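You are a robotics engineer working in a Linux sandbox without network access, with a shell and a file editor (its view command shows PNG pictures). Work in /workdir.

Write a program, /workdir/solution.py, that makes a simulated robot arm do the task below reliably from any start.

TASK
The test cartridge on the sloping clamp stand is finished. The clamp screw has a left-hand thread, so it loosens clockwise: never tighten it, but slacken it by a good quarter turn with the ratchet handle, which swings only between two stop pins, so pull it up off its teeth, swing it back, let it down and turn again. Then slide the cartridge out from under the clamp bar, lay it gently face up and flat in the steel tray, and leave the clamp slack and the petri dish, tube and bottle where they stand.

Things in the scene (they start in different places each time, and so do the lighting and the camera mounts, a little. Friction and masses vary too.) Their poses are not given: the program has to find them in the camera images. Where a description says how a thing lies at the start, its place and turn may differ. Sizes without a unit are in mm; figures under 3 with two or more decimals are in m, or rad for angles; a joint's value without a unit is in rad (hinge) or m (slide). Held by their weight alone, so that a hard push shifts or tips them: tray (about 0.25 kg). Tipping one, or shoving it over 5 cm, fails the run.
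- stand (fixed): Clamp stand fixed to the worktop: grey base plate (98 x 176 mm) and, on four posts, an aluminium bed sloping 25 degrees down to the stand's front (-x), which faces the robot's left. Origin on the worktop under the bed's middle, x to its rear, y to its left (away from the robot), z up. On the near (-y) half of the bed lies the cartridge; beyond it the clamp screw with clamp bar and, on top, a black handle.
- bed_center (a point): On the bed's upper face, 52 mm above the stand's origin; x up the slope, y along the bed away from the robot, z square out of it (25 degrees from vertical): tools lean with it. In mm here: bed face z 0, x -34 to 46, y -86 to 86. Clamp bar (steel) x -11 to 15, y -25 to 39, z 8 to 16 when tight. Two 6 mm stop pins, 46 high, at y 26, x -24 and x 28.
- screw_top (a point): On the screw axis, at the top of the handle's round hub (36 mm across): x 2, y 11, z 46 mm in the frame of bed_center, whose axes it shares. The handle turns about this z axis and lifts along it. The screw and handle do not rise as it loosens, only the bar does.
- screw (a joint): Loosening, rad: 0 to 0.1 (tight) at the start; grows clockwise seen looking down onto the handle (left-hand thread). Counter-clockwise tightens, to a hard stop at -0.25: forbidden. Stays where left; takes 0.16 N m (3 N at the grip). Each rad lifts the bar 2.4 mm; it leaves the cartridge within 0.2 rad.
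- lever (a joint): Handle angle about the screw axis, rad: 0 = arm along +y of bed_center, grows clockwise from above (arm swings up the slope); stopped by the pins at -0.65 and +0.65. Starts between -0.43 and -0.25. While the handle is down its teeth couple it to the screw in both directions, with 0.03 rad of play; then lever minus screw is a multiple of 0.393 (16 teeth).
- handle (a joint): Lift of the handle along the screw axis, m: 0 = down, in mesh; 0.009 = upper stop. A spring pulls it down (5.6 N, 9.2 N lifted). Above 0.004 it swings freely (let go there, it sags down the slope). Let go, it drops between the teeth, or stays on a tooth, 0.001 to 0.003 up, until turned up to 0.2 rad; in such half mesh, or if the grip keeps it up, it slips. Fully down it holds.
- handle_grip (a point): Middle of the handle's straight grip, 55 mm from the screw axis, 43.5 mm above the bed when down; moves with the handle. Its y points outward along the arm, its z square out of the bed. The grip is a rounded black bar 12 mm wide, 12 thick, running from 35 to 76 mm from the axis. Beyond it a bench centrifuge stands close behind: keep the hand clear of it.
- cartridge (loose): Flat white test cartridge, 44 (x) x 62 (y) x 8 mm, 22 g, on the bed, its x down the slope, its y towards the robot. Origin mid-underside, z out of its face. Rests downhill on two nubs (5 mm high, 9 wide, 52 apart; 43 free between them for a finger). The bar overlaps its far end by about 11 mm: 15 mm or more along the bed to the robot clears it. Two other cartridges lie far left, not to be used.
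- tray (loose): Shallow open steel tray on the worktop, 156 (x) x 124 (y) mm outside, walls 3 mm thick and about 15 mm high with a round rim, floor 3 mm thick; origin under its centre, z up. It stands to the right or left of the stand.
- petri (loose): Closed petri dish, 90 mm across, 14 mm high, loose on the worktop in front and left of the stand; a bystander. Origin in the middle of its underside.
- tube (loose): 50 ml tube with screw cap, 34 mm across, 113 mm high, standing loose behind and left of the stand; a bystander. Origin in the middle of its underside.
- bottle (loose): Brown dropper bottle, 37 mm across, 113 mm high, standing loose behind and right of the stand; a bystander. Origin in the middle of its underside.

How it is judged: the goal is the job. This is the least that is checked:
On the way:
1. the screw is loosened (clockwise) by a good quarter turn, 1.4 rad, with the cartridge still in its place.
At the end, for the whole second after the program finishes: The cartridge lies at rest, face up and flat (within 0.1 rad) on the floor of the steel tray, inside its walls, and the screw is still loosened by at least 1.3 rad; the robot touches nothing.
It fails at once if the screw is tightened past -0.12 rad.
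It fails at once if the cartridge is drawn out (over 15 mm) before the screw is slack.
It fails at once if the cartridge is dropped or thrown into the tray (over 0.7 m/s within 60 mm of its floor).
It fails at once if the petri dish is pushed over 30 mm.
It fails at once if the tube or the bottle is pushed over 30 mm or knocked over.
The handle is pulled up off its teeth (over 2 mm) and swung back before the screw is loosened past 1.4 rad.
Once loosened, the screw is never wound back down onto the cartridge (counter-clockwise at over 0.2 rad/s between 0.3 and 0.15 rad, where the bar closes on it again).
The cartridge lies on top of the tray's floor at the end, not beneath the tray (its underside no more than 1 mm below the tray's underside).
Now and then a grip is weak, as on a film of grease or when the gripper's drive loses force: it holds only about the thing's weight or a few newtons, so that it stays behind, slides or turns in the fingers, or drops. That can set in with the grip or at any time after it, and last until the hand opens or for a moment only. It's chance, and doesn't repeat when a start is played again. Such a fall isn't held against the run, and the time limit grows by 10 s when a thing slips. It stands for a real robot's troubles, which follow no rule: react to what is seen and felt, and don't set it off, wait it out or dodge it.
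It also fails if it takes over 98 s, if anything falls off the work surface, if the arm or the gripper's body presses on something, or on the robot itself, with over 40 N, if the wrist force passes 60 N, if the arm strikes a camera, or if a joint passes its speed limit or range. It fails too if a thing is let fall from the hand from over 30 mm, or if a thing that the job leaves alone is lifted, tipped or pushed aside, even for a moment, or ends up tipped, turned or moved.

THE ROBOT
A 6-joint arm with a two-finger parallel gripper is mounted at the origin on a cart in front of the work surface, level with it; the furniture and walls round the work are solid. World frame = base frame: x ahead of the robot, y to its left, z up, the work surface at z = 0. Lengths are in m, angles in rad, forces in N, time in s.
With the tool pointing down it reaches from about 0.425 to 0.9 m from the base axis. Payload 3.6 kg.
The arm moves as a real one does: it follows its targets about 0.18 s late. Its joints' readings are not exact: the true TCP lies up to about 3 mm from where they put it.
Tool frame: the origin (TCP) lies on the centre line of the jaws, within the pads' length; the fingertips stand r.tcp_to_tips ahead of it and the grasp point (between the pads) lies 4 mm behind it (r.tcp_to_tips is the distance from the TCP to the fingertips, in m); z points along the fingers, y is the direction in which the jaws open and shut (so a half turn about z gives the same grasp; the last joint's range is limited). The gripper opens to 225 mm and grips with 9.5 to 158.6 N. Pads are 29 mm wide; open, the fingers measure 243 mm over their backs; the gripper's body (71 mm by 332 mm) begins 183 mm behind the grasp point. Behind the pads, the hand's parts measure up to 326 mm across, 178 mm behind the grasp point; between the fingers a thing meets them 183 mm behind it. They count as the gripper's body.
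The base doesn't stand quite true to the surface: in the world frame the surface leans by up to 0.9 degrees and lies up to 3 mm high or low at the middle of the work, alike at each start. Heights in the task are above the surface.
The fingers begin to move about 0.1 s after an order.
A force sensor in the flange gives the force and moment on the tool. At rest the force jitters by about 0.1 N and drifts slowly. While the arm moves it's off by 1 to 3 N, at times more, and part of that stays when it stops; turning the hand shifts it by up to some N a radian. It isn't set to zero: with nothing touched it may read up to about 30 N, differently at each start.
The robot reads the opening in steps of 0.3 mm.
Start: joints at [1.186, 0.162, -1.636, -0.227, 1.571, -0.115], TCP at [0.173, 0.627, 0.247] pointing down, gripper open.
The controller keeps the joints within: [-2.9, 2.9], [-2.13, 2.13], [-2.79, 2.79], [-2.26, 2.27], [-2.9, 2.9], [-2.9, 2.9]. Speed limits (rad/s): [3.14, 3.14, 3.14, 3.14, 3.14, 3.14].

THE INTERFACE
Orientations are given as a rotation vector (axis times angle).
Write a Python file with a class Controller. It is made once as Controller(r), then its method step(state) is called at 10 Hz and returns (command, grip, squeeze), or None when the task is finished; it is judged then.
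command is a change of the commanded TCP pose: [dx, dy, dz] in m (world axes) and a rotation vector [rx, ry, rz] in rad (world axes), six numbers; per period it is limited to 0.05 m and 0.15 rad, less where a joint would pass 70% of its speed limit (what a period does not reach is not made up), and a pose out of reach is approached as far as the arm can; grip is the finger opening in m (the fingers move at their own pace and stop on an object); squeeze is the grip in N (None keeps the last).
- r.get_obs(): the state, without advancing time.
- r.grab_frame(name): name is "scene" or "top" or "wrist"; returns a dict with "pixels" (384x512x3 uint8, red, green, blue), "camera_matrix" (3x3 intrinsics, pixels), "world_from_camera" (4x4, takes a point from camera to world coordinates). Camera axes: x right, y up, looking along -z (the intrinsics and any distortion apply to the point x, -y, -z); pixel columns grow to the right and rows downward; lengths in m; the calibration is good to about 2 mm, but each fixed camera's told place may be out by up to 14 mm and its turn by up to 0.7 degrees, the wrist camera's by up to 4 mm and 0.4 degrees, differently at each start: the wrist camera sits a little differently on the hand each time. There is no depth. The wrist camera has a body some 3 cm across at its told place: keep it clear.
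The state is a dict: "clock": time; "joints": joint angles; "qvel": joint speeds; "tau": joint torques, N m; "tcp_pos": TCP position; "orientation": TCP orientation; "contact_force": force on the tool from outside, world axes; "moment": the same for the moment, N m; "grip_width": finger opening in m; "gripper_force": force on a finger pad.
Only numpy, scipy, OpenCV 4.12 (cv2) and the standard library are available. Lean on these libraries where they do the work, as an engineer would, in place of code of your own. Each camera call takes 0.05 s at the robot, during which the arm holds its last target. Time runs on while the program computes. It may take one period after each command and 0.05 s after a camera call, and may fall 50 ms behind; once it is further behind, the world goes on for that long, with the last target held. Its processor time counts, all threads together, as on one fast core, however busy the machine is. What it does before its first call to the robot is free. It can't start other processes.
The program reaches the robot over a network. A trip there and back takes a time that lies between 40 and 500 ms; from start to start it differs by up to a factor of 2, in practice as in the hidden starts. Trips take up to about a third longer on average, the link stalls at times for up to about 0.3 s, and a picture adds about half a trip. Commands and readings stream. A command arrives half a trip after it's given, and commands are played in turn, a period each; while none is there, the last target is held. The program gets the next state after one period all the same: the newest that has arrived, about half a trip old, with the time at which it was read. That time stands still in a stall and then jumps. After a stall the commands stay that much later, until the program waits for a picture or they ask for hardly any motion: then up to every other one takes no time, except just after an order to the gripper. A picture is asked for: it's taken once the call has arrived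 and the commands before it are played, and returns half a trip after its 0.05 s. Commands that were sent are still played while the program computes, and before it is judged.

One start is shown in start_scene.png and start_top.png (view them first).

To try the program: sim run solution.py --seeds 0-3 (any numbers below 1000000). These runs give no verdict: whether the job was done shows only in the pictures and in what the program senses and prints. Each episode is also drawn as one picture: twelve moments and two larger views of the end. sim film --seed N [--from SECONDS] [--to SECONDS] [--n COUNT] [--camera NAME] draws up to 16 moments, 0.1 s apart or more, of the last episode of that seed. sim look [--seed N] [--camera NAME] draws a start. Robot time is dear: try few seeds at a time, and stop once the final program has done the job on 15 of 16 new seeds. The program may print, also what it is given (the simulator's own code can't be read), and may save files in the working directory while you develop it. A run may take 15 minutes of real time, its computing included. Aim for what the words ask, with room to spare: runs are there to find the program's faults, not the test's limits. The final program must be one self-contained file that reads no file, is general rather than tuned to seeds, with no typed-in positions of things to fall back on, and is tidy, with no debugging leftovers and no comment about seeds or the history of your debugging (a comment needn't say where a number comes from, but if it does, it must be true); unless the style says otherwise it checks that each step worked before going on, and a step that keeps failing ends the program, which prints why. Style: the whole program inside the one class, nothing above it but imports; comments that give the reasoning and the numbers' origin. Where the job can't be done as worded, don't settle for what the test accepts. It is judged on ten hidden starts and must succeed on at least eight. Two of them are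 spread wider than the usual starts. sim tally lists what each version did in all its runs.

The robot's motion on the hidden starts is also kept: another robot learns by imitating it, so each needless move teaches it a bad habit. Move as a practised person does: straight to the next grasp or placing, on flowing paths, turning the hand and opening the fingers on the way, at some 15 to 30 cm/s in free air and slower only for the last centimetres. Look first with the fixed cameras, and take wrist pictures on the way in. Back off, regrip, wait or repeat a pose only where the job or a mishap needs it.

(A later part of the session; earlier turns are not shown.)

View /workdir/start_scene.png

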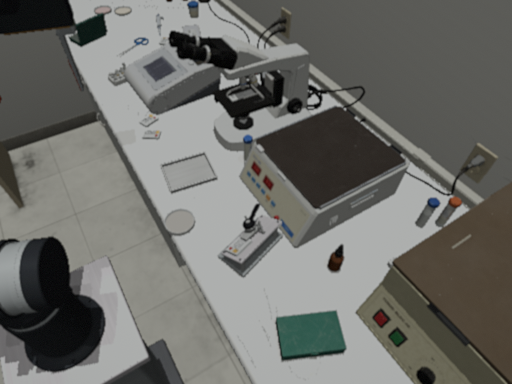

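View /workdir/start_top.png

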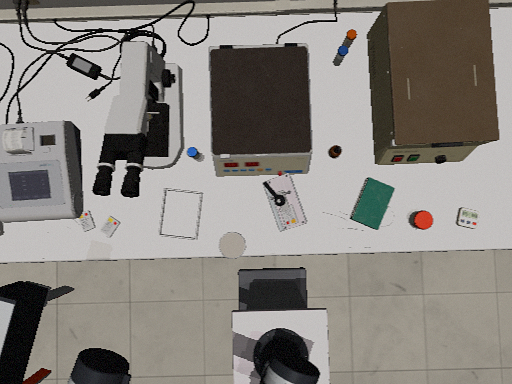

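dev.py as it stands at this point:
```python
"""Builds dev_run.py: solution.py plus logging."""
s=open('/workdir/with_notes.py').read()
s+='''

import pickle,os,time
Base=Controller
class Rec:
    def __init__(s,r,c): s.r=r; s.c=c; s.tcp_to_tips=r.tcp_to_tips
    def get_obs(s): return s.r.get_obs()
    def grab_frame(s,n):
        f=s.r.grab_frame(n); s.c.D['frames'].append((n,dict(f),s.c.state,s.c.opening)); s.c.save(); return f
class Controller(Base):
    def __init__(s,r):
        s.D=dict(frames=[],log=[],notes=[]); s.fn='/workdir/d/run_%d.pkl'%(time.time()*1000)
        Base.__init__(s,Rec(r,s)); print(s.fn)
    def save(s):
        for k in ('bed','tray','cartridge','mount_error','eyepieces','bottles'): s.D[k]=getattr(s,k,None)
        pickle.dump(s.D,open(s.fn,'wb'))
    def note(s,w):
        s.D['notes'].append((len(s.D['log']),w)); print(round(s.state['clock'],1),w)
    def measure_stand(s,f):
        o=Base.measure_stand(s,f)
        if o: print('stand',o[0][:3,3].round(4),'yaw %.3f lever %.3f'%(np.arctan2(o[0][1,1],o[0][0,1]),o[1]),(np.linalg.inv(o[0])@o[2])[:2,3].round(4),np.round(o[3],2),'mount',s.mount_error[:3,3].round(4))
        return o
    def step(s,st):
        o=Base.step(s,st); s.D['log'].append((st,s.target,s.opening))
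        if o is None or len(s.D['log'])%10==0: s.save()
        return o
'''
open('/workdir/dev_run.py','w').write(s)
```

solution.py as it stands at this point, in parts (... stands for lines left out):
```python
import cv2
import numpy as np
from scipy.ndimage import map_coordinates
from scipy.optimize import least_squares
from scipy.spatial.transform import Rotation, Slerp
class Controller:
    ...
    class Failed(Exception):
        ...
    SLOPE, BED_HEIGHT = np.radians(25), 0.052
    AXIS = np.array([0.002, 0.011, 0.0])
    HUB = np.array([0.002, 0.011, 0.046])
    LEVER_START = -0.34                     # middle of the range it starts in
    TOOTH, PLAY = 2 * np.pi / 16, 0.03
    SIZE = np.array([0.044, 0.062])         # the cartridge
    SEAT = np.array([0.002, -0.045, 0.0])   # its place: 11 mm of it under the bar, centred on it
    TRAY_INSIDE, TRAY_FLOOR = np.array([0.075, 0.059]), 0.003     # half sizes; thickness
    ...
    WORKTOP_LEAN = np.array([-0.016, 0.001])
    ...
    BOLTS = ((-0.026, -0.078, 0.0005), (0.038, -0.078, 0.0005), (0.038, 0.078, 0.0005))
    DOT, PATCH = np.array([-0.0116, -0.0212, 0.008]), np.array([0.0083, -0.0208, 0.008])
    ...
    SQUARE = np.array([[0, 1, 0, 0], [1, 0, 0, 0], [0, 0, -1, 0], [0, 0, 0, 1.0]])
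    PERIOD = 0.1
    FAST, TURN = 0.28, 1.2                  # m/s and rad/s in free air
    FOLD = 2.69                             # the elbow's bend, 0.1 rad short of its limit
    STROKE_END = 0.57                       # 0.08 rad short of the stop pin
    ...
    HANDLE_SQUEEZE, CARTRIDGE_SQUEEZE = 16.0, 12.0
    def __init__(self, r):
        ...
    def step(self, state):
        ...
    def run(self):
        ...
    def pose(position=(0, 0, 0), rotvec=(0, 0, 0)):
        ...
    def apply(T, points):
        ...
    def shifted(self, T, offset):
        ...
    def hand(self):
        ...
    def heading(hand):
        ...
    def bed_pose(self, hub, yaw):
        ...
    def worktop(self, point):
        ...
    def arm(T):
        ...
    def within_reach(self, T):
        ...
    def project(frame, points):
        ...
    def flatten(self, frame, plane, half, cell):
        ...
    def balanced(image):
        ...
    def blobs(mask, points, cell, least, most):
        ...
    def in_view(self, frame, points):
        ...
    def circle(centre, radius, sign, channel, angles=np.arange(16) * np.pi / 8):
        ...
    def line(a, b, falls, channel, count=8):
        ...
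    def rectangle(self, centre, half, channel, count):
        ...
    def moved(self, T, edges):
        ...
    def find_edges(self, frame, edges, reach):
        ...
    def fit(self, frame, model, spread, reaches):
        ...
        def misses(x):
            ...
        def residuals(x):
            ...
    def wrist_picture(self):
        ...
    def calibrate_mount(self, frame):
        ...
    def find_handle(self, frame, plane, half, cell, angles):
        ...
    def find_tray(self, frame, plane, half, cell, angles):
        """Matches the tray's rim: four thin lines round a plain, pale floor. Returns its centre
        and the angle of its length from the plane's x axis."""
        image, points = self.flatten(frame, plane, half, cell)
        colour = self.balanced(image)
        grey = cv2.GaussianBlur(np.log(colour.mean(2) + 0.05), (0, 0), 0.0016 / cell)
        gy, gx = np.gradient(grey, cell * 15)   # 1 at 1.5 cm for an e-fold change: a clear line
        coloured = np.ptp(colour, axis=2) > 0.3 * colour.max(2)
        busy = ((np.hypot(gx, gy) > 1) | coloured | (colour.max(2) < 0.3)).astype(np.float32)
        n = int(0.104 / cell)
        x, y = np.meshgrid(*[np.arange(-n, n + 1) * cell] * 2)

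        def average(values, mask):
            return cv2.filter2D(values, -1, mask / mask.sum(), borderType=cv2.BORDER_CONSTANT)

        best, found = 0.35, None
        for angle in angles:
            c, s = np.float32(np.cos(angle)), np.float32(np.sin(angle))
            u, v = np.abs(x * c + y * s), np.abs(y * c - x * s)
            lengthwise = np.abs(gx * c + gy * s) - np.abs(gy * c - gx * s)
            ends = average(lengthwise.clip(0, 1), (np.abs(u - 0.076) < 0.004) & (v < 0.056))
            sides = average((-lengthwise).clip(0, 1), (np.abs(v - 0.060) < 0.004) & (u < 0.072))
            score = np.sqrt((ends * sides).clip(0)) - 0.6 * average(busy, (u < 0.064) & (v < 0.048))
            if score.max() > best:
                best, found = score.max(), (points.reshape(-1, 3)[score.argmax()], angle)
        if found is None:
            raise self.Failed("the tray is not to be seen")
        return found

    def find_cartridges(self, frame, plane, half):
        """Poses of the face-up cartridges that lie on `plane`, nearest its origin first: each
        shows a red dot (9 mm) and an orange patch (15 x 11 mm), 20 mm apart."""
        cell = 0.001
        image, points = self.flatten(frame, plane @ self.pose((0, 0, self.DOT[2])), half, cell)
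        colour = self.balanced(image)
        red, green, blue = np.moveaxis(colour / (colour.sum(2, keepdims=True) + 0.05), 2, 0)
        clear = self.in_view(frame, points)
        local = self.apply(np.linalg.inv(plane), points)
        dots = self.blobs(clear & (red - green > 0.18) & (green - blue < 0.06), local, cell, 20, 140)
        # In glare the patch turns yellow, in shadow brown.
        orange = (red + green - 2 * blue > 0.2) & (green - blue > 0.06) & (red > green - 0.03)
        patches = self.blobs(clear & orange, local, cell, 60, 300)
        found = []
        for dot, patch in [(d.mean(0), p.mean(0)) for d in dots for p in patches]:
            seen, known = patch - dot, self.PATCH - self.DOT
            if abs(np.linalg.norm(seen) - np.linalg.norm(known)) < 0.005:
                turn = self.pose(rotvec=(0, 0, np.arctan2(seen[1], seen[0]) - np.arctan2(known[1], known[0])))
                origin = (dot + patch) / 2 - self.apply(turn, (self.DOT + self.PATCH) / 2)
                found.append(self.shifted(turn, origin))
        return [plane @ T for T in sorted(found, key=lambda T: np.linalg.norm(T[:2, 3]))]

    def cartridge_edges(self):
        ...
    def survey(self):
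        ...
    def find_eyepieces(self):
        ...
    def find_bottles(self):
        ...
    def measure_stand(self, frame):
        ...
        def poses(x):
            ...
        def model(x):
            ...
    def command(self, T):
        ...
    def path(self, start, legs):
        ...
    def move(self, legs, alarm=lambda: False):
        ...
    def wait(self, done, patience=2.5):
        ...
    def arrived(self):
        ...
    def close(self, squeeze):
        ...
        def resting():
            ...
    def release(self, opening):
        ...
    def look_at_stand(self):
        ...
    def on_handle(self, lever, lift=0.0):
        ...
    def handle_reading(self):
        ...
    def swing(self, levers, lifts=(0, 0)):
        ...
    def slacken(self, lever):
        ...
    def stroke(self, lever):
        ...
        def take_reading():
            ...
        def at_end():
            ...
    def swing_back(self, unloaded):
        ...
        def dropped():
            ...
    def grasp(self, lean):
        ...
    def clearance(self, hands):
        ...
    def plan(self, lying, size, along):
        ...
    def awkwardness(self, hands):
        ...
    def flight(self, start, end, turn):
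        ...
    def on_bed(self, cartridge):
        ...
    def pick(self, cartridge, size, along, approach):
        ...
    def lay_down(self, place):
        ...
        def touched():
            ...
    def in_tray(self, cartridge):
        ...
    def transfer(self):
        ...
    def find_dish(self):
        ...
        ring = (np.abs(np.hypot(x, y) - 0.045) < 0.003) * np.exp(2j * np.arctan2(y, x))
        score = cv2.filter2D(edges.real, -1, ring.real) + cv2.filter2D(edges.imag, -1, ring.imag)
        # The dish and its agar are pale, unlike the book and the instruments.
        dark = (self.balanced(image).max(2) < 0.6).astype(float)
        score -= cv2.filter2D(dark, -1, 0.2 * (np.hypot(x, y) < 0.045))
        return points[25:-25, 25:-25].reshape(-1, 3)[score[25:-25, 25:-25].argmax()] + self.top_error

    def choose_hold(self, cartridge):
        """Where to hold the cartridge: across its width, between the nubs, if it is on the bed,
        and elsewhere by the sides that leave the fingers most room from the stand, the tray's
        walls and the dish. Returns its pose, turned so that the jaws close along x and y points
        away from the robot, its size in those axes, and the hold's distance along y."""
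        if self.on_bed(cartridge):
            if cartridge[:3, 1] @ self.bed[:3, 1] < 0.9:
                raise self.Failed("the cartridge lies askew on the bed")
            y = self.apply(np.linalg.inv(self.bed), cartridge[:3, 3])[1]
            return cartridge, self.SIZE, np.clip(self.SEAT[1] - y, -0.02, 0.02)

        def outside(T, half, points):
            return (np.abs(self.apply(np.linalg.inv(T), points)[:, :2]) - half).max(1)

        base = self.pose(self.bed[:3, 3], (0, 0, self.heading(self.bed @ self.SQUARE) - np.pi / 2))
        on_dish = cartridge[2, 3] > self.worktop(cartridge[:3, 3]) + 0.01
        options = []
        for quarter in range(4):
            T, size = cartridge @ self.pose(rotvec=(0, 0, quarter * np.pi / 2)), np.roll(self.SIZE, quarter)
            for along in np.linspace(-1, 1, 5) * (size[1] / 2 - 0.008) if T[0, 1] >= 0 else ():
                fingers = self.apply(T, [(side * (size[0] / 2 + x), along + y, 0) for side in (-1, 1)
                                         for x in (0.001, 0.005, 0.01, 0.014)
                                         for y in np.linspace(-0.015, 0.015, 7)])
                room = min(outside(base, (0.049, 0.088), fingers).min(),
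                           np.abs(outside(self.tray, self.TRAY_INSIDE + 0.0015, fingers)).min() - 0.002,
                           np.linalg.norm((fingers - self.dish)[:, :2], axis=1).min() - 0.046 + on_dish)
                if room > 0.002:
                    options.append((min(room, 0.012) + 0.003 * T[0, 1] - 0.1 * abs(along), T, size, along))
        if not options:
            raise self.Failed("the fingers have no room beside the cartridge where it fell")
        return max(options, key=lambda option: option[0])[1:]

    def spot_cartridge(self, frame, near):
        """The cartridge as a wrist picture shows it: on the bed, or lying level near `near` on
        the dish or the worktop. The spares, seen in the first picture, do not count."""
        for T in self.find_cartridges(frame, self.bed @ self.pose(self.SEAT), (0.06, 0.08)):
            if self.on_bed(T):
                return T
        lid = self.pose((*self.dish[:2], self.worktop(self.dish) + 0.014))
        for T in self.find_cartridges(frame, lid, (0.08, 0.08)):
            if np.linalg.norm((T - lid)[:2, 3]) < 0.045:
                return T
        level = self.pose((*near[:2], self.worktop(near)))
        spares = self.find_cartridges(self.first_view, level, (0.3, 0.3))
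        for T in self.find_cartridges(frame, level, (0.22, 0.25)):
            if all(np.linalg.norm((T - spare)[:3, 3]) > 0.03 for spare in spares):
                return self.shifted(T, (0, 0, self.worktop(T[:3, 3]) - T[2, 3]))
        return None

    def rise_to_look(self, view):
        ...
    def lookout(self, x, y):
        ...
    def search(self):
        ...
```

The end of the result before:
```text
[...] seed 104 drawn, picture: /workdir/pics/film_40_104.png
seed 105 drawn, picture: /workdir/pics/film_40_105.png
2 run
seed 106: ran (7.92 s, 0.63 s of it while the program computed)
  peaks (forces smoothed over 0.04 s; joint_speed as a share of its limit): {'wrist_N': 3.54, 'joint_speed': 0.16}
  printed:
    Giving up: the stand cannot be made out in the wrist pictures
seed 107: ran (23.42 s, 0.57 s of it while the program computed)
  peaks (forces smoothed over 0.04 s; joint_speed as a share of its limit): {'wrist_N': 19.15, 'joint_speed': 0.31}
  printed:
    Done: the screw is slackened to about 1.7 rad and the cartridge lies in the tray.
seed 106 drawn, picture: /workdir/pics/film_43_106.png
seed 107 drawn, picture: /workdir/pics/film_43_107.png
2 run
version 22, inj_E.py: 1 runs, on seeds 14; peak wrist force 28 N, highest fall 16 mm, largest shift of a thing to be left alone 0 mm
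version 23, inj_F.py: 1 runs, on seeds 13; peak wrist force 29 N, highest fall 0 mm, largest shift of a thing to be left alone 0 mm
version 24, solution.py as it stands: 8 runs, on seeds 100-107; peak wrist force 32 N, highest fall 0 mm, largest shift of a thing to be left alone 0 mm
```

```bash
cd /workdir && sim film --seed 103 --from 14 --to 21 --n 16 --camera wrist; sim film --seed 104 --from 14 --to 21.5 --n 16 --camera wrist
```

View /workdir/pics/film_37_103.png

View /workdir/pics/film_43_106.png

```text
picture: /workdir/pics/part_4_103.png
picture: /workdir/pics/part_5_104.png
```

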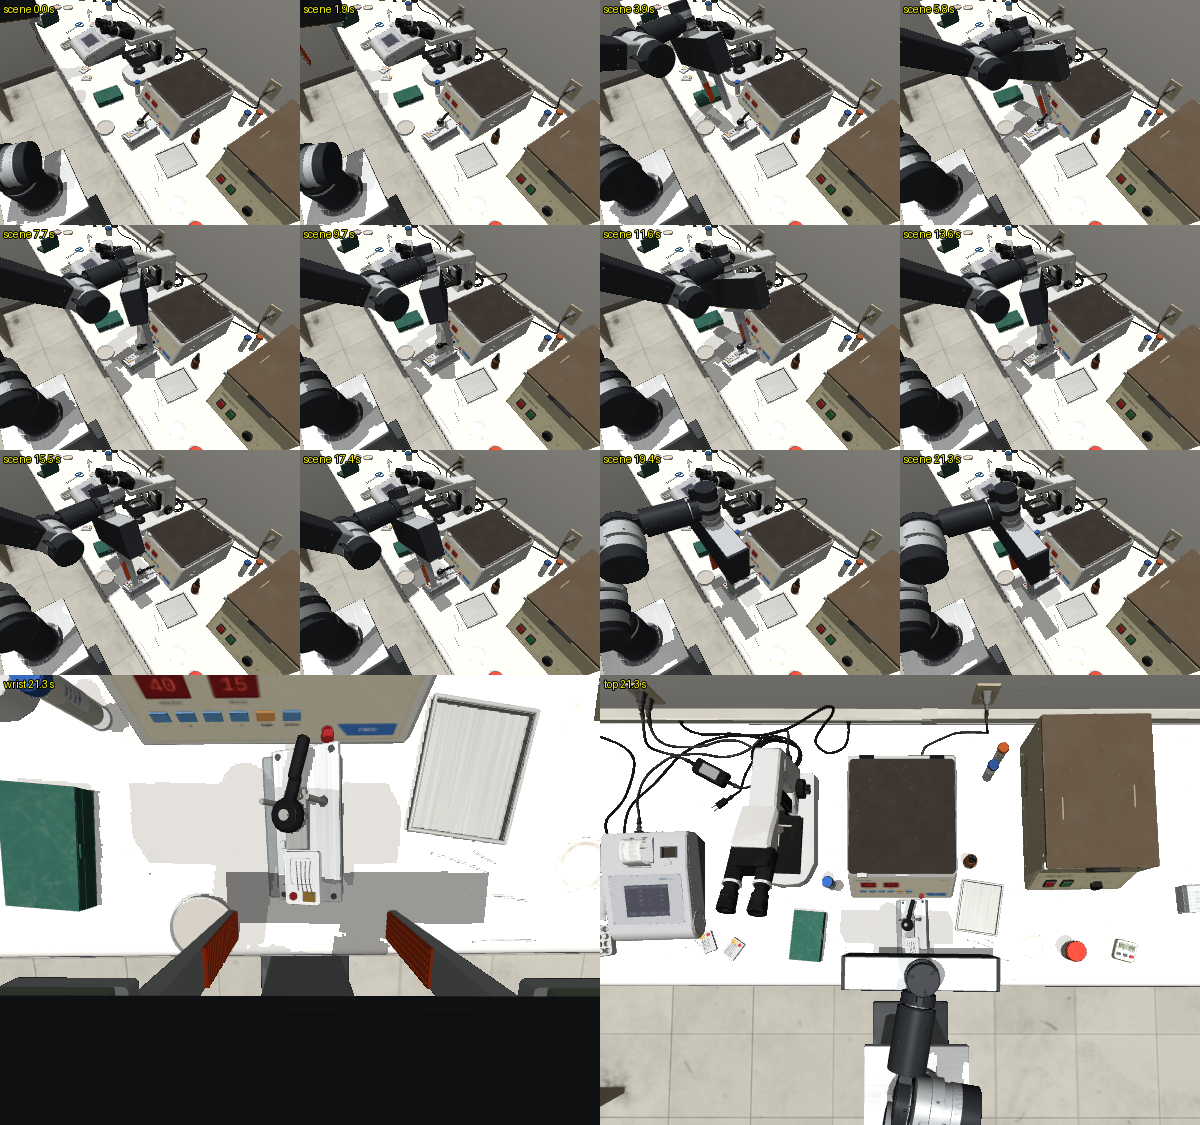

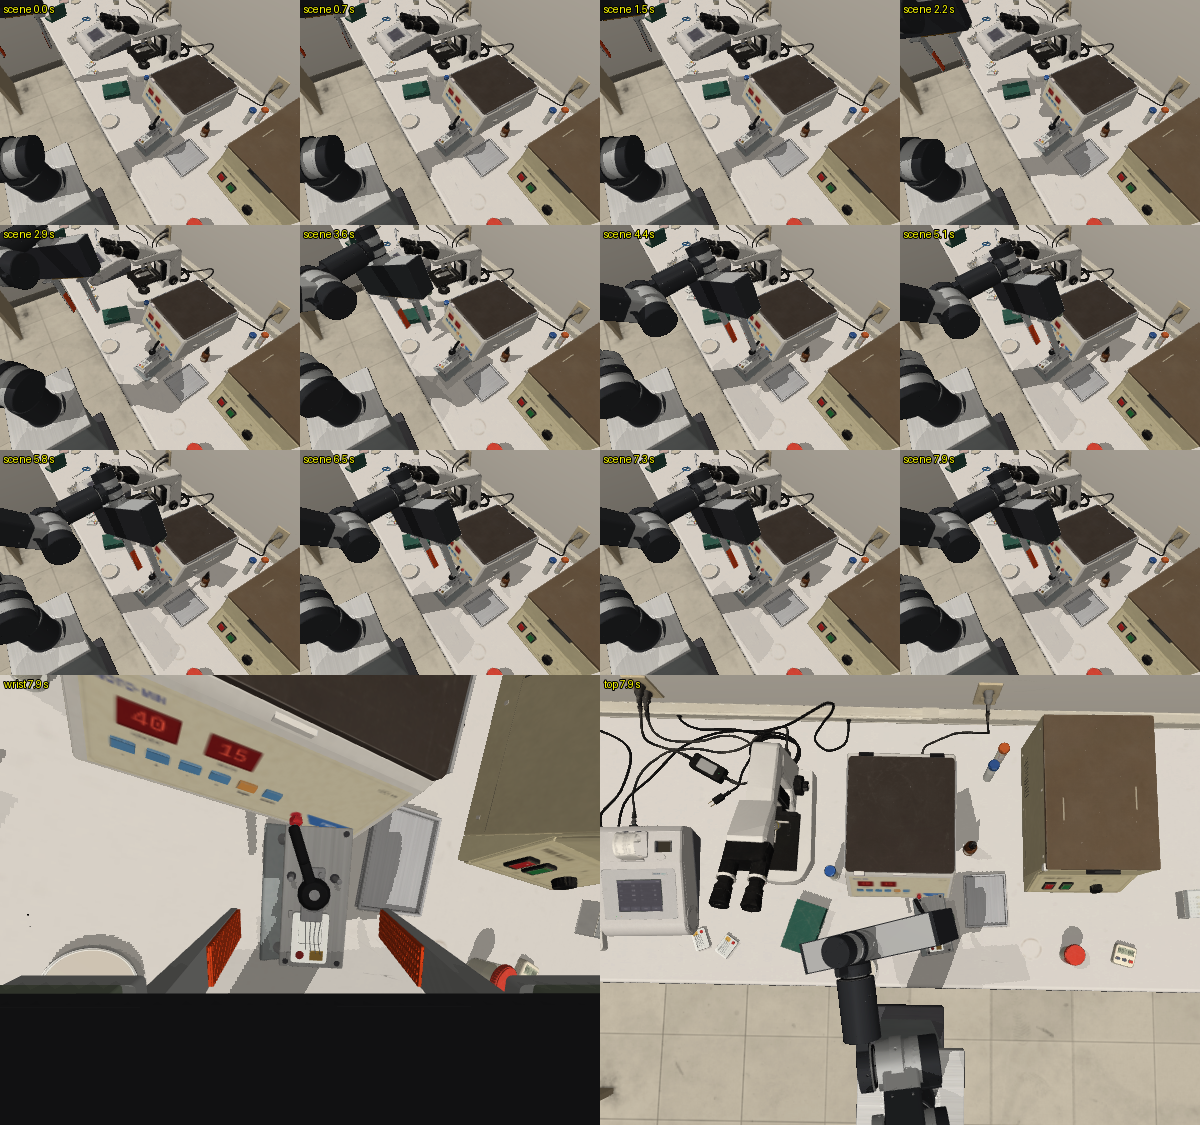

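View /workdir/pics/part_4_103.png

View /workdir/pics/part_5_104.png

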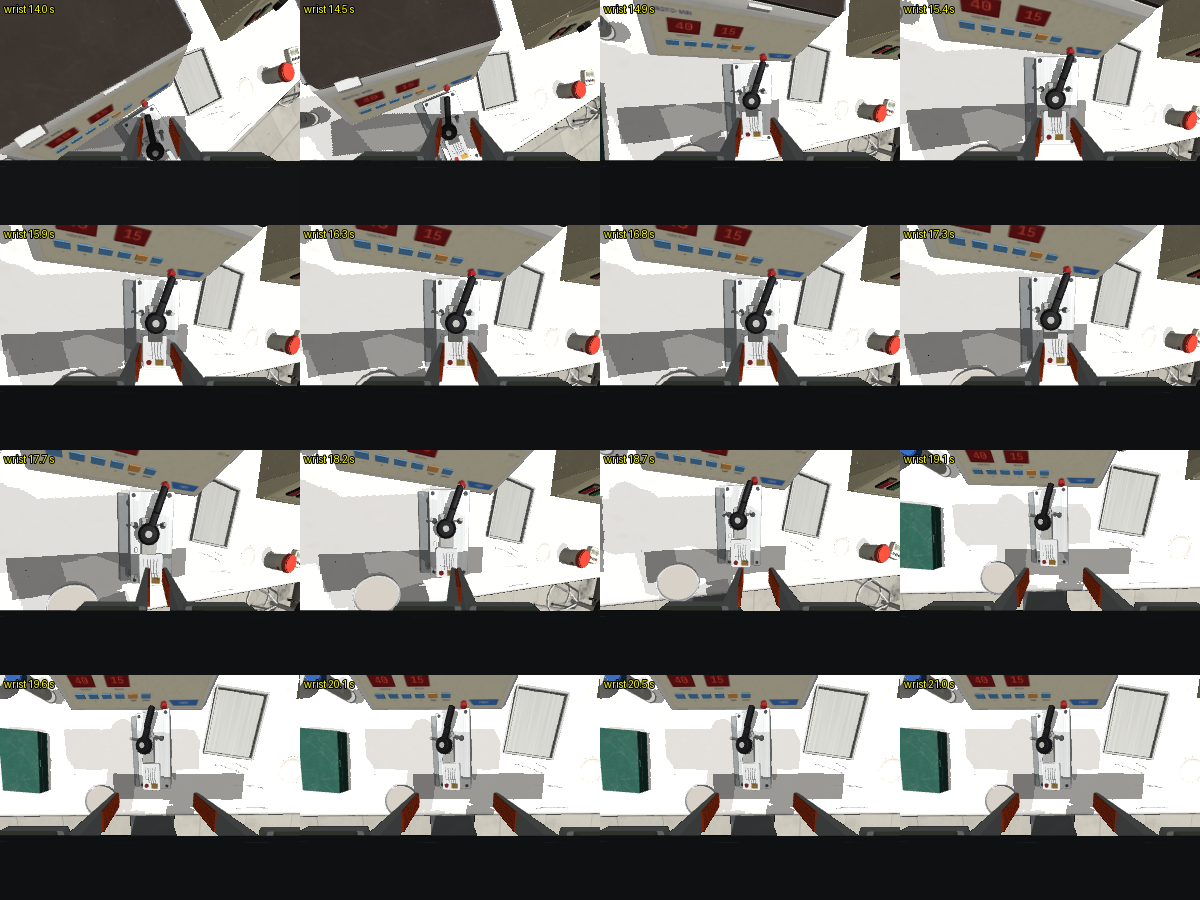

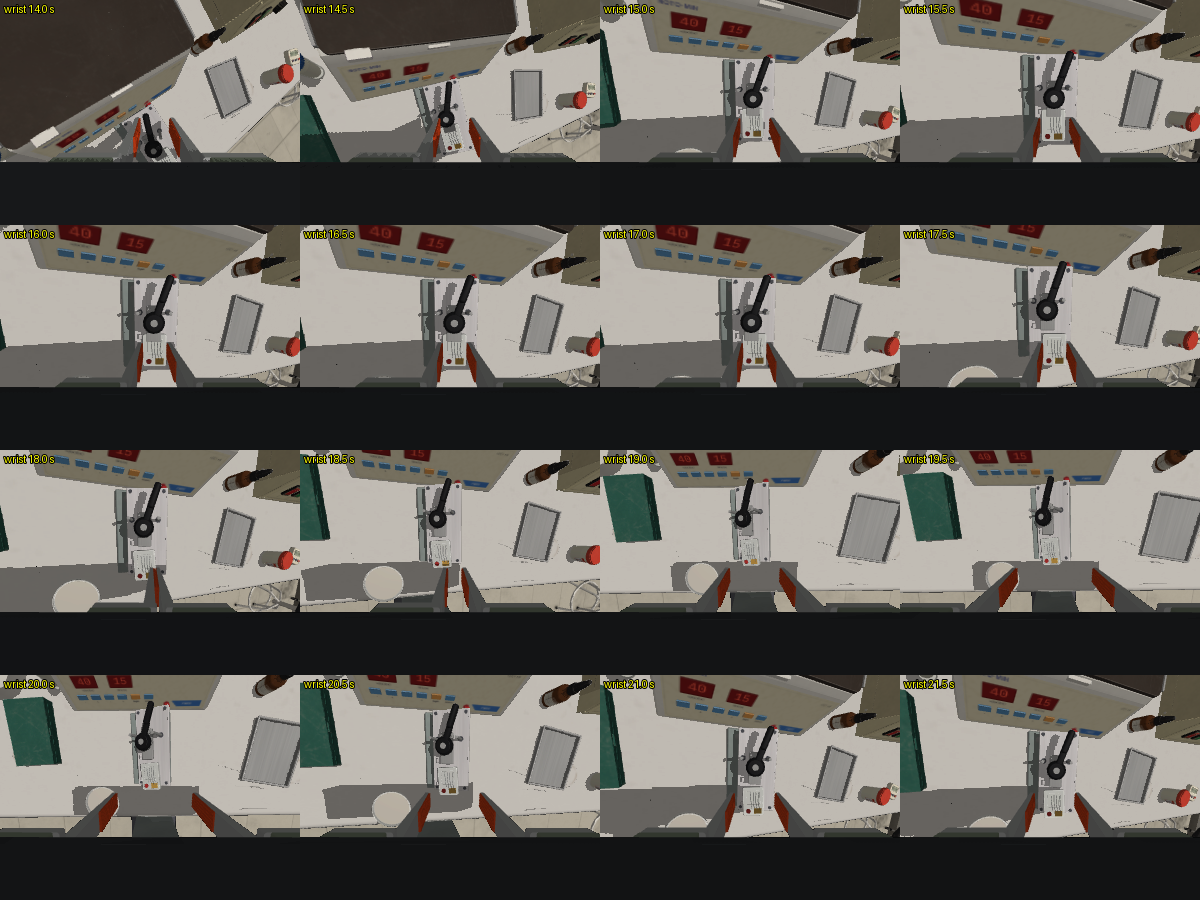

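```bash
cd /workdir && python3 - <<'E'
s=open('dev.py').read().replace('with_notes.py','solution.py').replace(",np.round(o[3],2)","")
s=s.replace("    def step(s,st):\n","""    def close(s,q):
        w=yield from Base.close(s,q); s.note('closed %.4f'%w); return w
    def lay_down(s,p):
        s.note('over tray'); yield from Base.lay_down(s,p)
    def search(s):
        T=yield from Base.search(s); s.note('found %s'%(np.linalg.inv(s.bed)@T)[:3,3]); return T
    def step(s,st):
""")
open('dev.py','w').write(s)
E
python3 dev.py; for r in 103 104 106; do sim run dev_run.py --seeds $r > o_$r 2>&1 & done; wait; cat o_10[346]
```

```text
seed 103: ran (24.08 s, 0.55 s of it while the program computed)
  peaks (forces smoothed over 0.04 s; joint_speed as a share of its limit): {'wrist_N': 29.67, 'joint_speed': 0.27}
  printed:
    /workdir/d/run_1799222258817.pkl
    stand [0.5074 0.0157 0.0549] yaw 0.040 lever -0.367 [ 0.0028 -0.0454] mount [-0.0015 -0.0004 -0.0023]
    8.1 closed 0.0125
    16.3 closed 0.0438
    19.5 over tray
    Done: the screw is slackened to about 1.7 rad and the cartridge lies in the tray.
seed 103 drawn, picture: /workdir/pics/film_46_103.png
1 run
seed 104: ran (23.96 s, 0.53 s of it while the program computed)
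  peaks (forces smoothed over 0.04 s; joint_speed as a share of its limit): {'wrist_N': 29.68, 'joint_speed': 0.28}
  printed:
    /workdir/d/run_1799222258754.pkl
    stand [0.5165 0.0229 0.0546] yaw 0.040 lever -0.313 [ 0.0028 -0.0434] mount [ 0.0015  0.0005 -0.0034]
    8.0 closed 0.0125
    16.0 closed 0.0438
    19.5 over tray
    Done: the screw is slackened to about 1.6 rad and the cartridge lies in the tray.
seed 104 drawn, picture: /workdir/pics/film_45_104.png
1 run
seed 106: ran (8.03 s, 0.82 s of it while the program computed)
  peaks (forces smoothed over 0.04 s; joint_speed as a share of its limit): {'wrist_N': 3.55, 'joint_speed': 0.16}
  printed:
    /workdir/d/run_1799222258384.pkl
    Giving up: the stand cannot be made out in the wrist pictures
seed 106 drawn, picture: /workdir/pics/film_44_106.png
1 run
```

```bash
cd /workdir && cat t6.py; python3 - <<'E'
import pickle,numpy as np
for f in ['d/run_1799222258817.pkl','d/run_1799222258754.pkl']:
    D=pickle.load(open(f,'rb')); i=[i for i,w in D['notes'] if w.startswith('closed')][1]; B=D['bed']
    F0=D['log'][i-6][0]['contact_force']
    for st,T,o in D['log'][i-3:i+17]:
        print('%.1f'%st['clock'],((np.linalg.inv(B)@np.r_[st['tcp_pos'],1])[:3]*1e3).round(1),((st['contact_force']-F0)@B[:3,:3]).round(1),round(st['grip_width']*1e3,1),round(st['gripper_force'],1))
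    print()
E
```

```text
import cv2,pickle,glob,numpy as np
np.set_printoptions(precision=4,suppress=True,linewidth=200)
from solution import Controller
A=[];b=[]
for fn in sorted(glob.glob('d/run_*'))[3:]:
    D=pickle.load(open(fn,'rb'));N={w.split()[0]:(i,w) for i,w in D['notes']}
    if 'touched' not in N: continue
    out=[]
    for gain in (1,.55,1.35):
      fs=[dict(f[1],pixels=np.clip(f[1]['pixels']*float(gain),0,255).astype('u1')) for f in D['frames']]
      class R:
        tcp_to_tips=.008;k=-1
        def get_obs(s): return D['frames'][0][2]
        def grab_frame(s,n): s.k+=1;return fs[s.k]
      try:
        c=Controller(R());c.survey();c.opening=.13;m=c.measure_stand(c.wrist_picture());c.opening=.054
        n=len(c.find_cartridges(c.wrist_picture(),D['tray']@c.pose((0,0,.003)),(.09,.08)))
        out.append('%s %.2f %d %d'%(((m[0]-D['bed'])[:3,3]*1e3).round(1),min(m[3]),n,len(c.find_cartridges(c.first_view,c.pose((.45,.55,0)),(.2,.2)))))
      except Exception as e: out.append(repr(e))
    dz=float(N['touched'][1].strip(']').split()[-1]);p=D['log'][N['touched'][0]][0]['tcp_pos'];d=p[:2]-D['bed'][:2,3]
    A.append([1,*d]);b.append(dz);print(out,D['bed'][2,1].round(3))
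x=np.linalg.lstsq(np.array(A),np.array(b))[0];print(x,(np.array(A)@x-b)*1e3)
16.0 [  4.1 -44.7  10.7] [-0.2  0.  -0.1] 54.0 0.0
16.1 [  4.2 -44.8  10.6] [-0.5 -0.2 -0.1] 53.7 0.0
16.2 [  4.  -44.8  10.6] [-0.8 -0.4 -0.1] 44.6 0.1
16.3 [  3.9 -44.8  10.6] [0.  0.  0.3] 43.8 12.0
16.4 [  3.9 -44.8  10.6] [-0.  -0.2  0.4] 43.8 12.0
16.5 [  3.9 -44.8  10.6] [ 0.2 -0.1  0.4] 43.8 12.0
16.6 [  3.9 -44.8  10.6] [-0.1 -0.   0.5] 43.8 12.0
16.7 [  3.8 -44.8  10.6] [-0.  -0.4  0.4] 43.8 12.0
16.8 [  3.8 -44.8  10.6] [ 0.2 -0.1  0.6] 43.8 12.0
16.9 [  3.8 -44.9  10.6] [-0.  -0.2  0.5] 43.8 12.0
17.0 [  3.8 -44.8  10.6] [ 0.1 -0.2  0.4] 43.8 12.0
17.1 [  3.9 -45.4  10.6] [-2.3  1.   5.2] 43.8 12.0
17.2 [  5.8 -46.4  11.1] [-0.7 -0.6 -0.8] 43.8 12.0
17.3 [  8.4 -46.   12.8] [-0.4  0.6 -0.5] 43.8 12.0
17.4 [ 10.3 -47.3  13.3] [-0.6 -0.1 -1.1] 43.8 12.0
17.5 [ 12.2 -51.1  13.3] [-0.6  0.2 -0.2] 43.8 12.0
17.6 [ 13.2 -55.7  13.2] [-0.4  0.2 -0.9] 43.8 12.0
17.7 [ 13.9 -60.1  13.1] [-0.8  0.2 -0.6] 43.8 12.0
17.8 [ 14.9 -65.   13.8] [-0.6 -0.7 -1.5] 43.8 12.0
17.9 [ 14.8 -68.9  16.7] [-0.3 -0.1 -1. ] 43.8 12.0

15.7 [  4.1 -44.6  10.9] [ 0.3 -0.   0.4] 54.0 0.0
15.8 [  4.1 -44.7  10.8] [0.1 0.  0.3] 54.0 0.0
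15.9 [  4.1 -44.8  10.6] [-0.2 -0.1  0.6] 49.6 0.0
16.0 [  4.1 -44.8  10.6] [-0.  -0.   0.8] 43.8 12.0
16.1 [  4.1 -44.7  10.6] [-0.1 -0.1  1. ] 43.8 12.0
16.2 [  4.1 -44.8  10.6] [ 0.1 -0.3  1.2] 43.8 12.0
16.3 [  4.1 -44.7  10.6] [ 0.1 -0.2  1.4] 43.8 12.0
16.4 [  3.9 -44.8  10.6] [ 0.  -0.1  1.4] 43.8 12.0
16.5 [  3.9 -44.8  10.6] [ 0.  -0.1  1.3] 43.8 12.0
16.6 [  3.9 -44.8  10.6] [ 0.2 -0.   1.2] 43.8 12.0
16.7 [  3.9 -44.9  10.6] [-1.   3.3  8.6] 43.8 12.0
16.8 [  4.8 -46.1  10.7] [-0.7  0.4  0.1] 43.8 12.0
16.9 [  7.  -46.   11.9] [-0.6  0.5 -0.5] 43.8 12.0
17.0 [  9.6 -46.9  13. ] [-0.2  1.2 -0.2] 43.8 12.0
17.1 [ 11.6 -49.7  13.2] [-0.7  0.3 -0.3] 43.8 12.0
17.2 [ 12.8 -53.5  13.2] [-0.4  0.8 -0.2] 43.8 12.0
17.3 [ 13.6 -58.4  13.1] [-0.1  1.  -0.4] 43.8 12.0
17.4 [ 14.5 -63.2  13.1] [ 0.1  0.2 -0.6] 43.8 12.0
17.5 [ 15.1 -67.3  14. ] [-0.2  0.6 -1.6] 43.8 12.0
17.6 [ 14.8 -71.2  17.2] [-0.3  0.9 -1.2] 43.8 12.0
```

```bash
cd /workdir && cat > t8.py <<'E'
import cv2,pickle,numpy as np,sys
np.set_printoptions(precision=3,suppress=True,linewidth=200)
from solution import Controller
D=pickle.load(open('d/run_1799222258384.pkl','rb'))
fs=[f[1] for f in D['frames']]
class R:
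    tcp_to_tips=.008;k=-1
    def get_obs(s): return D['frames'][0][2]
    def grab_frame(s,n): s.k+=1;return fs[s.k]
class C(Controller):
    def find_cartridges(s,f,p,h):
        o=super().find_cartridges(f,p,h);print('carts',len(o))
        im,_=s.flatten(f,p@s.pose((0,0,.008)),h,.001);col=s.balanced(im);ch=col/(col.sum(2,keepdims=True)+.05)
        r,g,b=np.moveaxis(ch,2,0)
        m=np.dstack([0*r,(r+g-2*b>.2)&(g-b>.06)&(r>g-.03),(r-g>.18)&(g-b<.06)])*255
        out.append(cv2.resize(np.hstack([im[...,::-1],m]).astype('u1'),None,fx=3,fy=3,interpolation=0));return o
    def fit(s,f,m,sp,re):
        x,g=super().fit(f,m,sp,re);print(x,g.mean(),g[:48].mean(),g[48:116].mean(),g[116:].mean());return x,g
out=[]
c=C(R());c.survey();c.opening=.13
for i in range(3): print(c.measure_stand(c.wrist_picture()) is not None)
cv2.imwrite('v.png',np.hstack(out))
E
python3 t8.py
```

View /workdir/v.png

```text
[ 0.001  0.001  0.004 -0.003  0.004  0.   ] 0.9821428571428571 0.9583333333333334 1.0 nan
carts 0
False
carts 0
False
carts 0
False
/workdir/t8.py:18: RuntimeWarning: Mean of empty slice.
  x,g=super().fit(f,m,sp,re);print(x,g.mean(),g[:48].mean(),g[48:116].mean(),g[116:].mean());return x,g
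numpy/_core/_methods.py:144: RuntimeWarning: invalid value encountered in scalar divide
  ret = ret.dtype.type(ret / rcount)
```

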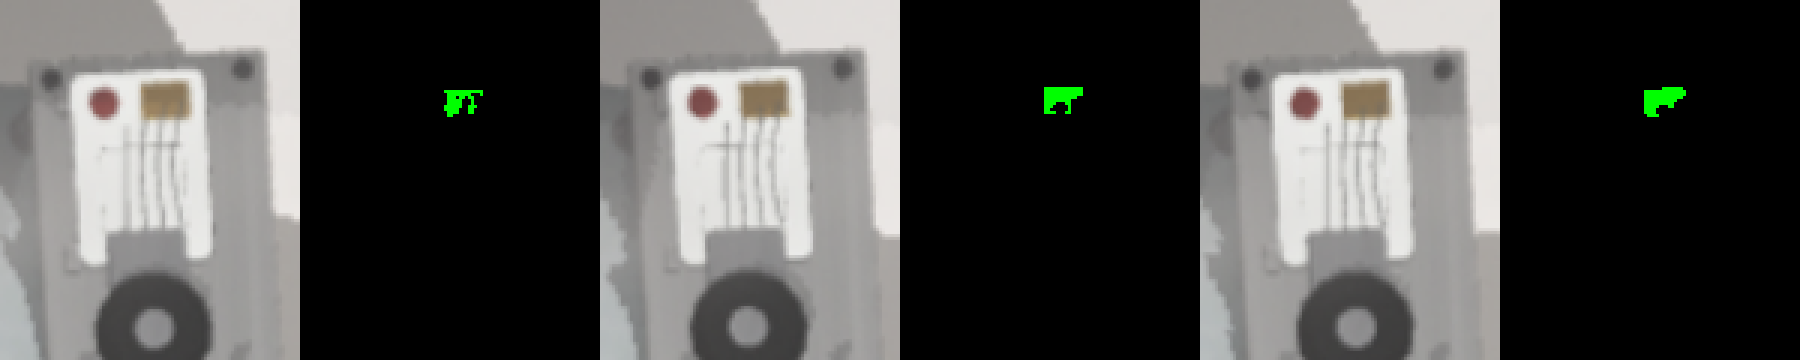

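```bash
cd /workdir && cp solution.py old24.py && python3 - <<'E'
s=open('solution.py').read()
a=s.index('''        colour = self.balanced(image)
        red, green, blue = np.moveaxis(colour / '''); b=s.index('''            seen, known = patch - dot''')
s=s[:a]+'''        # Glare and shadow change how strong the colours are, but hardly their hue. So each mark is
        # cut out at half of its own strength, and told by how yellow it is (0 red, 1 yellow).
        red, green, blue = np.moveaxis(self.balanced(cv2.blur(image, (3, 3))), 2, 0)
        warmth = red - blue
        marked = (warmth > 0.08) & (warmth > 0.5 * cv2.dilate(warmth, np.ones((9, 9))))
        values = np.dstack([self.apply(np.linalg.inv(plane), points), green - blue, warmth])
        dots, patches = [], []
        for blob in self.blobs(marked & self.in_view(frame, points), values, cell, 25, 300):
            centre, yellow = blob[:, :3].mean(0), blob[:, 3].sum() / blob[:, 4].sum()
            if abs(yellow) < 0.3 and len(blob) < 140:
                dots.append(centre)
            elif 0.35 < yellow < 1.1 and len(blob) > 60:
                patches.append(centre)
        found = []
        for dot, patch in [(d, p) for d in dots for p in patches]:
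'''+s[b:]
open('solution.py','w').write(s)
E
cat > t9.py <<'E'
import cv2,pickle,glob,numpy as np,time
np.set_printoptions(precision=1,suppress=True,linewidth=220)
import solution,old24
def variants(p):
    p=p.astype(float);sh=np.ones(p.shape[:2]+(1,));sh[(np.arange(384)//22)%2==0]=.5
    return [np.clip(q,0,255).astype('u1') for q in (p,p*.55,p*1.4,p*.7+70,p*1.2*sh)]
tot={}
for fn in sorted(glob.glob('d/run_*'))[3:]:
    D=pickle.load(open(fn,'rb'));N=[w for i,w in D['notes']]
    row=[]
    for M in (old24,solution):
      res=[]
      for v in range(5):
        fs=[dict(f[1],pixels=variants(f[1]['pixels'])[v] if i>1 else f[1]['pixels']) for i,f in enumerate(D['frames'])]
        class R:
            tcp_to_tips=.008;k=-1
            def get_obs(s): return D['frames'][0][2]
            def grab_frame(s,n): s.k+=1;return fs[s.k]
        c=M.Controller(R());c.survey();c.opening=.13;m=c.measure_stand(c.wrist_picture())
        r='%.1f'%(np.linalg.norm((m[0]-D['bed'])[:3,3])*1e3) if m else 'X'
        if any(w.startswith('over') for w in N):
            c.r.k=len(fs)-2;c.opening=D['frames'][-1][3]
            r+='/%d'%len(c.find_cartridges(c.wrist_picture(),D['tray']@c.pose((0,0,.003)),(.09,.08)))
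        if v==0: r+='/s%d'%len(c.find_cartridges(c.first_view,c.pose((.45,.4,0)),(.3,.3)))
        res.append(r)
      row.append(' '.join(res))
    print(fn[-10:-4],'%-40s | %s'%tuple(row))
E
python3 t9.py
```

```text
055049 0.0/1/s2 0.0/1 1.3/1 X/0 0.1/1           | 0.0/1/s2 0.0/1 1.3/1 0.0/1 0.1/1
055395 0.0/1/s2 0.0/1 0.8/1 0.0/1 0.7/1         | 0.0/1/s2 0.0/1 0.8/1 0.0/1 0.7/1
324568 0.0/1/s2 0.0/1 0.6/1 0.0/0 0.1/1         | 0.0/1/s2 0.0/1 0.6/1 0.0/1 0.1/1
324821 0.0/1/s2 0.0/1 1.0/1 X/0 0.0/1           | 0.0/1/s2 0.0/1 1.0/1 0.0/1 0.0/1
324961 0.0/1/s2 0.0/1 1.6/1 0.0/0 0.5/1         | 0.0/1/s2 0.0/1 1.6/1 0.0/1 0.5/1
325095 0.0/1/s2 0.0/1 2.0/1 0.0/0 0.1/1         | 0.0/1/s2 0.0/1 2.0/1 0.0/1 0.1/1
395245 0.0/1/s2 0.0/1 1.7/1 0.0/0 0.3/1         | 0.0/1/s2 0.0/1 1.7/1 0.0/1 0.3/1
395246 0.0/1/s2 0.0/1 1.2/1 0.0/0 0.1/1         | 0.0/1/s2 0.0/1 1.2/1 0.0/1 0.1/1
395565 0.0/1/s2 0.0/1 2.5/1 0.0/0 0.1/1         | 0.0/1/s2 0.0/1 2.5/1 0.0/1 0.1/1
395604 0.0/1/s2 0.0/1 1.6/1 0.0/0 0.2/1         | 0.0/1/s2 0.0/1 1.6/1 0.0/1 0.2/1
395830 0.0/1/s2 0.0/1 1.3/1 0.0/0 0.4/1         | 0.0/1/s2 0.0/1 1.3/1 0.0/1 0.4/1
395944 0.0/1/s2 0.0/1 2.0/1 X/0 0.1/1           | 0.0/1/s2 0.0/1 2.0/1 0.0/1 0.1/1
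395948 0.0/1/s2 0.0/1 2.3/1 0.0/0 0.6/1         | 0.0/1/s2 0.0/1 2.3/1 0.0/1 0.6/1
396544 0.0/1/s2 0.0/1 1.3/1 X/1 0.2/1           | 0.0/1/s2 0.0/1 1.3/1 0.0/1 0.2/1
683684 0.0/1/s2 0.0/1 2.0/1 X/0 0.1/1           | 0.0/1/s2 0.0/1 2.0/1 0.0/1 0.1/1
683701 0.0/1/s2 0.0/1 2.4/1 0.0/1 0.2/1         | 0.0/1/s2 0.0/1 2.4/1 0.0/1 0.2/1
683904 0.0/1/s2 0.0/1 1.3/1 0.0/0 0.4/1         | 0.0/1/s2 0.0/1 1.3/1 0.0/1 0.4/1
900805 0.0/1/s2 0.0/1 1.3/1 0.0/0 0.4/1         | 0.0/1/s2 0.0/1 1.3/1 0.0/1 0.4/1
900858 0.0/1/s2 0.0/1 1.6/1 0.0/0 0.3/1         | 0.0/1/s2 0.0/1 1.6/1 0.0/1 0.3/1
900917 0.0/1/s2 0.0/1 2.5/1 0.0/0 0.2/1         | 0.0/1/s2 0.0/1 2.5/1 0.0/1 0.2/1
969562 0.0/1/s2 0.0/1 0.6/1 0.0/1 0.1/1         | 0.0/1/s2 0.0/1 0.6/1 0.0/1 0.1/1
969900 0.0/1/s2 0.0/1 1.9/1 0.0/0 0.1/1         | 0.0/1/s2 0.0/1 1.9/1 0.0/1 0.1/1
969942 0.0/s2 0.0 1.9 X 0.1                     | 0.0/s2 0.0 1.9 0.0 0.1
057077 0.0/1/s2 0.0/1 1.9/1 X/0 0.1/1           | 0.0/1/s2 0.0/1 1.9/1 0.0/1 0.1/1
057464 0.0/s2 0.0 1.4 X 0.2                     | 0.0/s2 0.0 1.4 0.0 0.2
057725 0.0/1/s2 0.0/1 1.2/1 0.0/0 0.1/1         | 0.0/1/s2 0.0/1 1.2/1 0.0/1 0.1/1
258384 X/s2 X X X X                             | 12.9/s2 12.9 12.9 12.9 12.7
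258754 0.0/1/s2 0.0/1 1.9/1 X/0 0.0/1           | 0.0/1/s2 0.0/1 1.9/1 0.0/1 0.0/1
258817 0.0/1/s2 0.0/1 0.7/1 X/0 0.1/1           | 0.0/1/s2 0.0/1 0.7/1 0.0/1 0.1/1
```

```bash
cd /workdir && python3 - <<'E'
s=open('solution.py').read()
a=s.index('    def choose_hold('); b=s.index('    def spot_cartridge(')
s=s[:a]+s[b:]
new='''    def finger_room(self, cartridge, points):
        """How far points beside the cartridge are from all that a fingertip could land on."""
        def outside(T, half):
            return (np.abs(self.apply(np.linalg.inv(T), points)[:, :2]) - half).max(1)

        if self.on_bed(cartridge):
            nubs = [outside(self.bed @ self.pose(self.SEAT + (-0.026, y, 0)), 0.0045) for y in (-0.026, 0.026)]
            bar = outside(self.bed @ self.pose((0.002, 0.007, 0)), (0.013, 0.032))
            return np.min(nubs + [bar])
        base = self.pose(self.bed[:3, 3], (0, 0, self.heading(self.bed @ self.SQUARE) - np.pi / 2))
        gaps = [outside(base, (0.049, 0.088)), np.abs(outside(self.tray, self.TRAY_INSIDE + 0.0015)) - 0.002]
        if cartridge[2, 3] < self.worktop(cartridge[:3, 3]) + 0.01:     # not up on the dish's lid
            gaps.append(np.linalg.norm((points - self.dish)[:, :2], axis=1) - 0.046)
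        return np.min(gaps)

    def choose_hold(self, cartridge):
        """Where to hold the cartridge: near its middle, where the fingers have most room. Returns
        its pose, turned so that the jaws close along x and y points away from the robot, its size
        in those axes, and the hold's distance along y."""
        # On the bed the jaws stay across it, which keeps the long hand off the centrifuge.
        ahead, least = (self.bed[:3, 1], 0.7) if self.on_bed(cartridge) else ((1, 0, 0), 0)
        # Points that fill an opened fingertip, from the cartridge's side outwards.
        tip = np.array([(x, y, 0) for x in (0.001, 0.005, 0.01, 0.014) for y in np.linspace(-0.015, 0.015, 7)])
        options = []
        for quarter in range(4):
            T, size = cartridge @ self.pose(rotvec=(0, 0, quarter * np.pi / 2)), np.roll(self.SIZE, quarter)
            if T[:3, 1] @ ahead < least:
                continue
            for along in np.linspace(-1, 1, 13) * (size[1] / 2 - 0.008):
                finger = tip + (size[0] / 2, along, 0)
                room = self.finger_room(cartridge, self.apply(T, np.vstack([finger, finger * (-1, 1, 1)])))
                if room > 0.002:
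                    options.append((min(room, 0.012) + 0.003 * T[0, 1] - 0.15 * abs(along), T, size, along))
        if not options:
            raise self.Failed("the fingers have no room beside the cartridge")
        return max(options, key=lambda option: option[0])[1:]

'''
a=s.index('    def pick(')
s=s[:a]+new+s[a:]
open('solution.py','w').write(s)
E
cat > t10.py <<'E'
import pickle,numpy as np,time
from solution import Controller
D=pickle.load(open('d/run_1799222258817.pkl','rb'))
c=Controller.__new__(Controller);c.bed,c.tray=D['bed'],D['tray']
for x in (0.0008,0.008):
 for a in (0,.2,-.2,.5,-.5,1,-1,1.57):
  row=[]
  for y in (.004,.002,0,-.002,-.004,-.008,-.012,-.018,-.022,-.027,-.033):
    T=c.bed@c.pose(c.SEAT+(x,y,0),(0,0,a))
    try: t=time.process_time();_,s,al=c.choose_hold(T);t=time.process_time()-t;row.append('%d/%3d'%(s[0]*1e3,round(al*1e3)))
    except c.Failed: row.append('  --  ')
  print(x,'%5.2f'%a,*row)
print(t)
E
python3 t10.py
```

```text
0.0008  0.00 44/ -4 44/  0 44/  0 44/  0 44/  4 44/  8 44/ 12 44/ 19 44/ 23 44/-23 44/-23
0.0008  0.20 44/  0 44/  4 44/  4 44/  8 44/ 12 44/ 15 44/ 15 44/ 23 44/-23 44/-23 44/-23
0.0008 -0.20 44/-12 44/ -8 44/ -4 44/ -4 44/  0 44/  0 44/  8 44/ 12 44/ 15 44/ 23 44/-23
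0.0008  0.50   --     --     --     --     --     --   44/-23 44/-23 44/-23 44/-23 44/-15
0.0008 -0.50 44/-23 44/-19 44/-19 44/-19 44/-12 44/ -8 44/ -4 44/  4 44/  8 44/ 15 44/ 19
0.0008  1.00   --     --     --   62/-14 62/-14 62/-14 62/-14 62/ -5 62/ -2 62/  7 62/ 14
0.0008 -1.00   --     --     --     --     --     --     --   62/-14 62/-14 62/-14 62/ -7
0.0008  1.57 62/ -5 62/ -2 62/  0 62/  2 62/  5 62/  7 62/ 12 62/ 14   --     --     --  
0.008  0.00 44/ -4 44/ -4 44/  0 44/  0 44/  4 44/  8 44/ 12 44/ 15 44/ 19 44/-23 44/-23
0.008  0.20 44/  0 44/  4 44/  4 44/  8 44/ 12 44/ 15 44/ 19 44/ 23 44/-23 44/-23 44/-23
0.008 -0.20 44/-12 44/ -8 44/ -4 44/ -4 44/  0 44/  0 44/  4 44/ 12 44/ 15 44/ 19 44/-23
0.008  0.50 44/  0 44/ -4   --     --     --     --   44/-23 44/-23 44/-23 44/-23 44/-15
0.008 -0.50 44/-19 44/-19 44/-15 44/-15 44/-12 44/ -8 44/ -4 44/  4 44/  8 44/ 12 44/ 19
0.008  1.00   --     --     --     --     --   62/-14 62/ -9 62/ -2 62/  2 62/  7 62/ 14
0.008 -1.00   --     --     --     --     --     --     --   62/-14 62/-14 62/-14 62/ -7
0.008  1.57 62/ -5 62/ -2 62/  0 62/  2 62/  5 62/  7 62/ 12 62/ 14   --     --     --  
1.397601478
```

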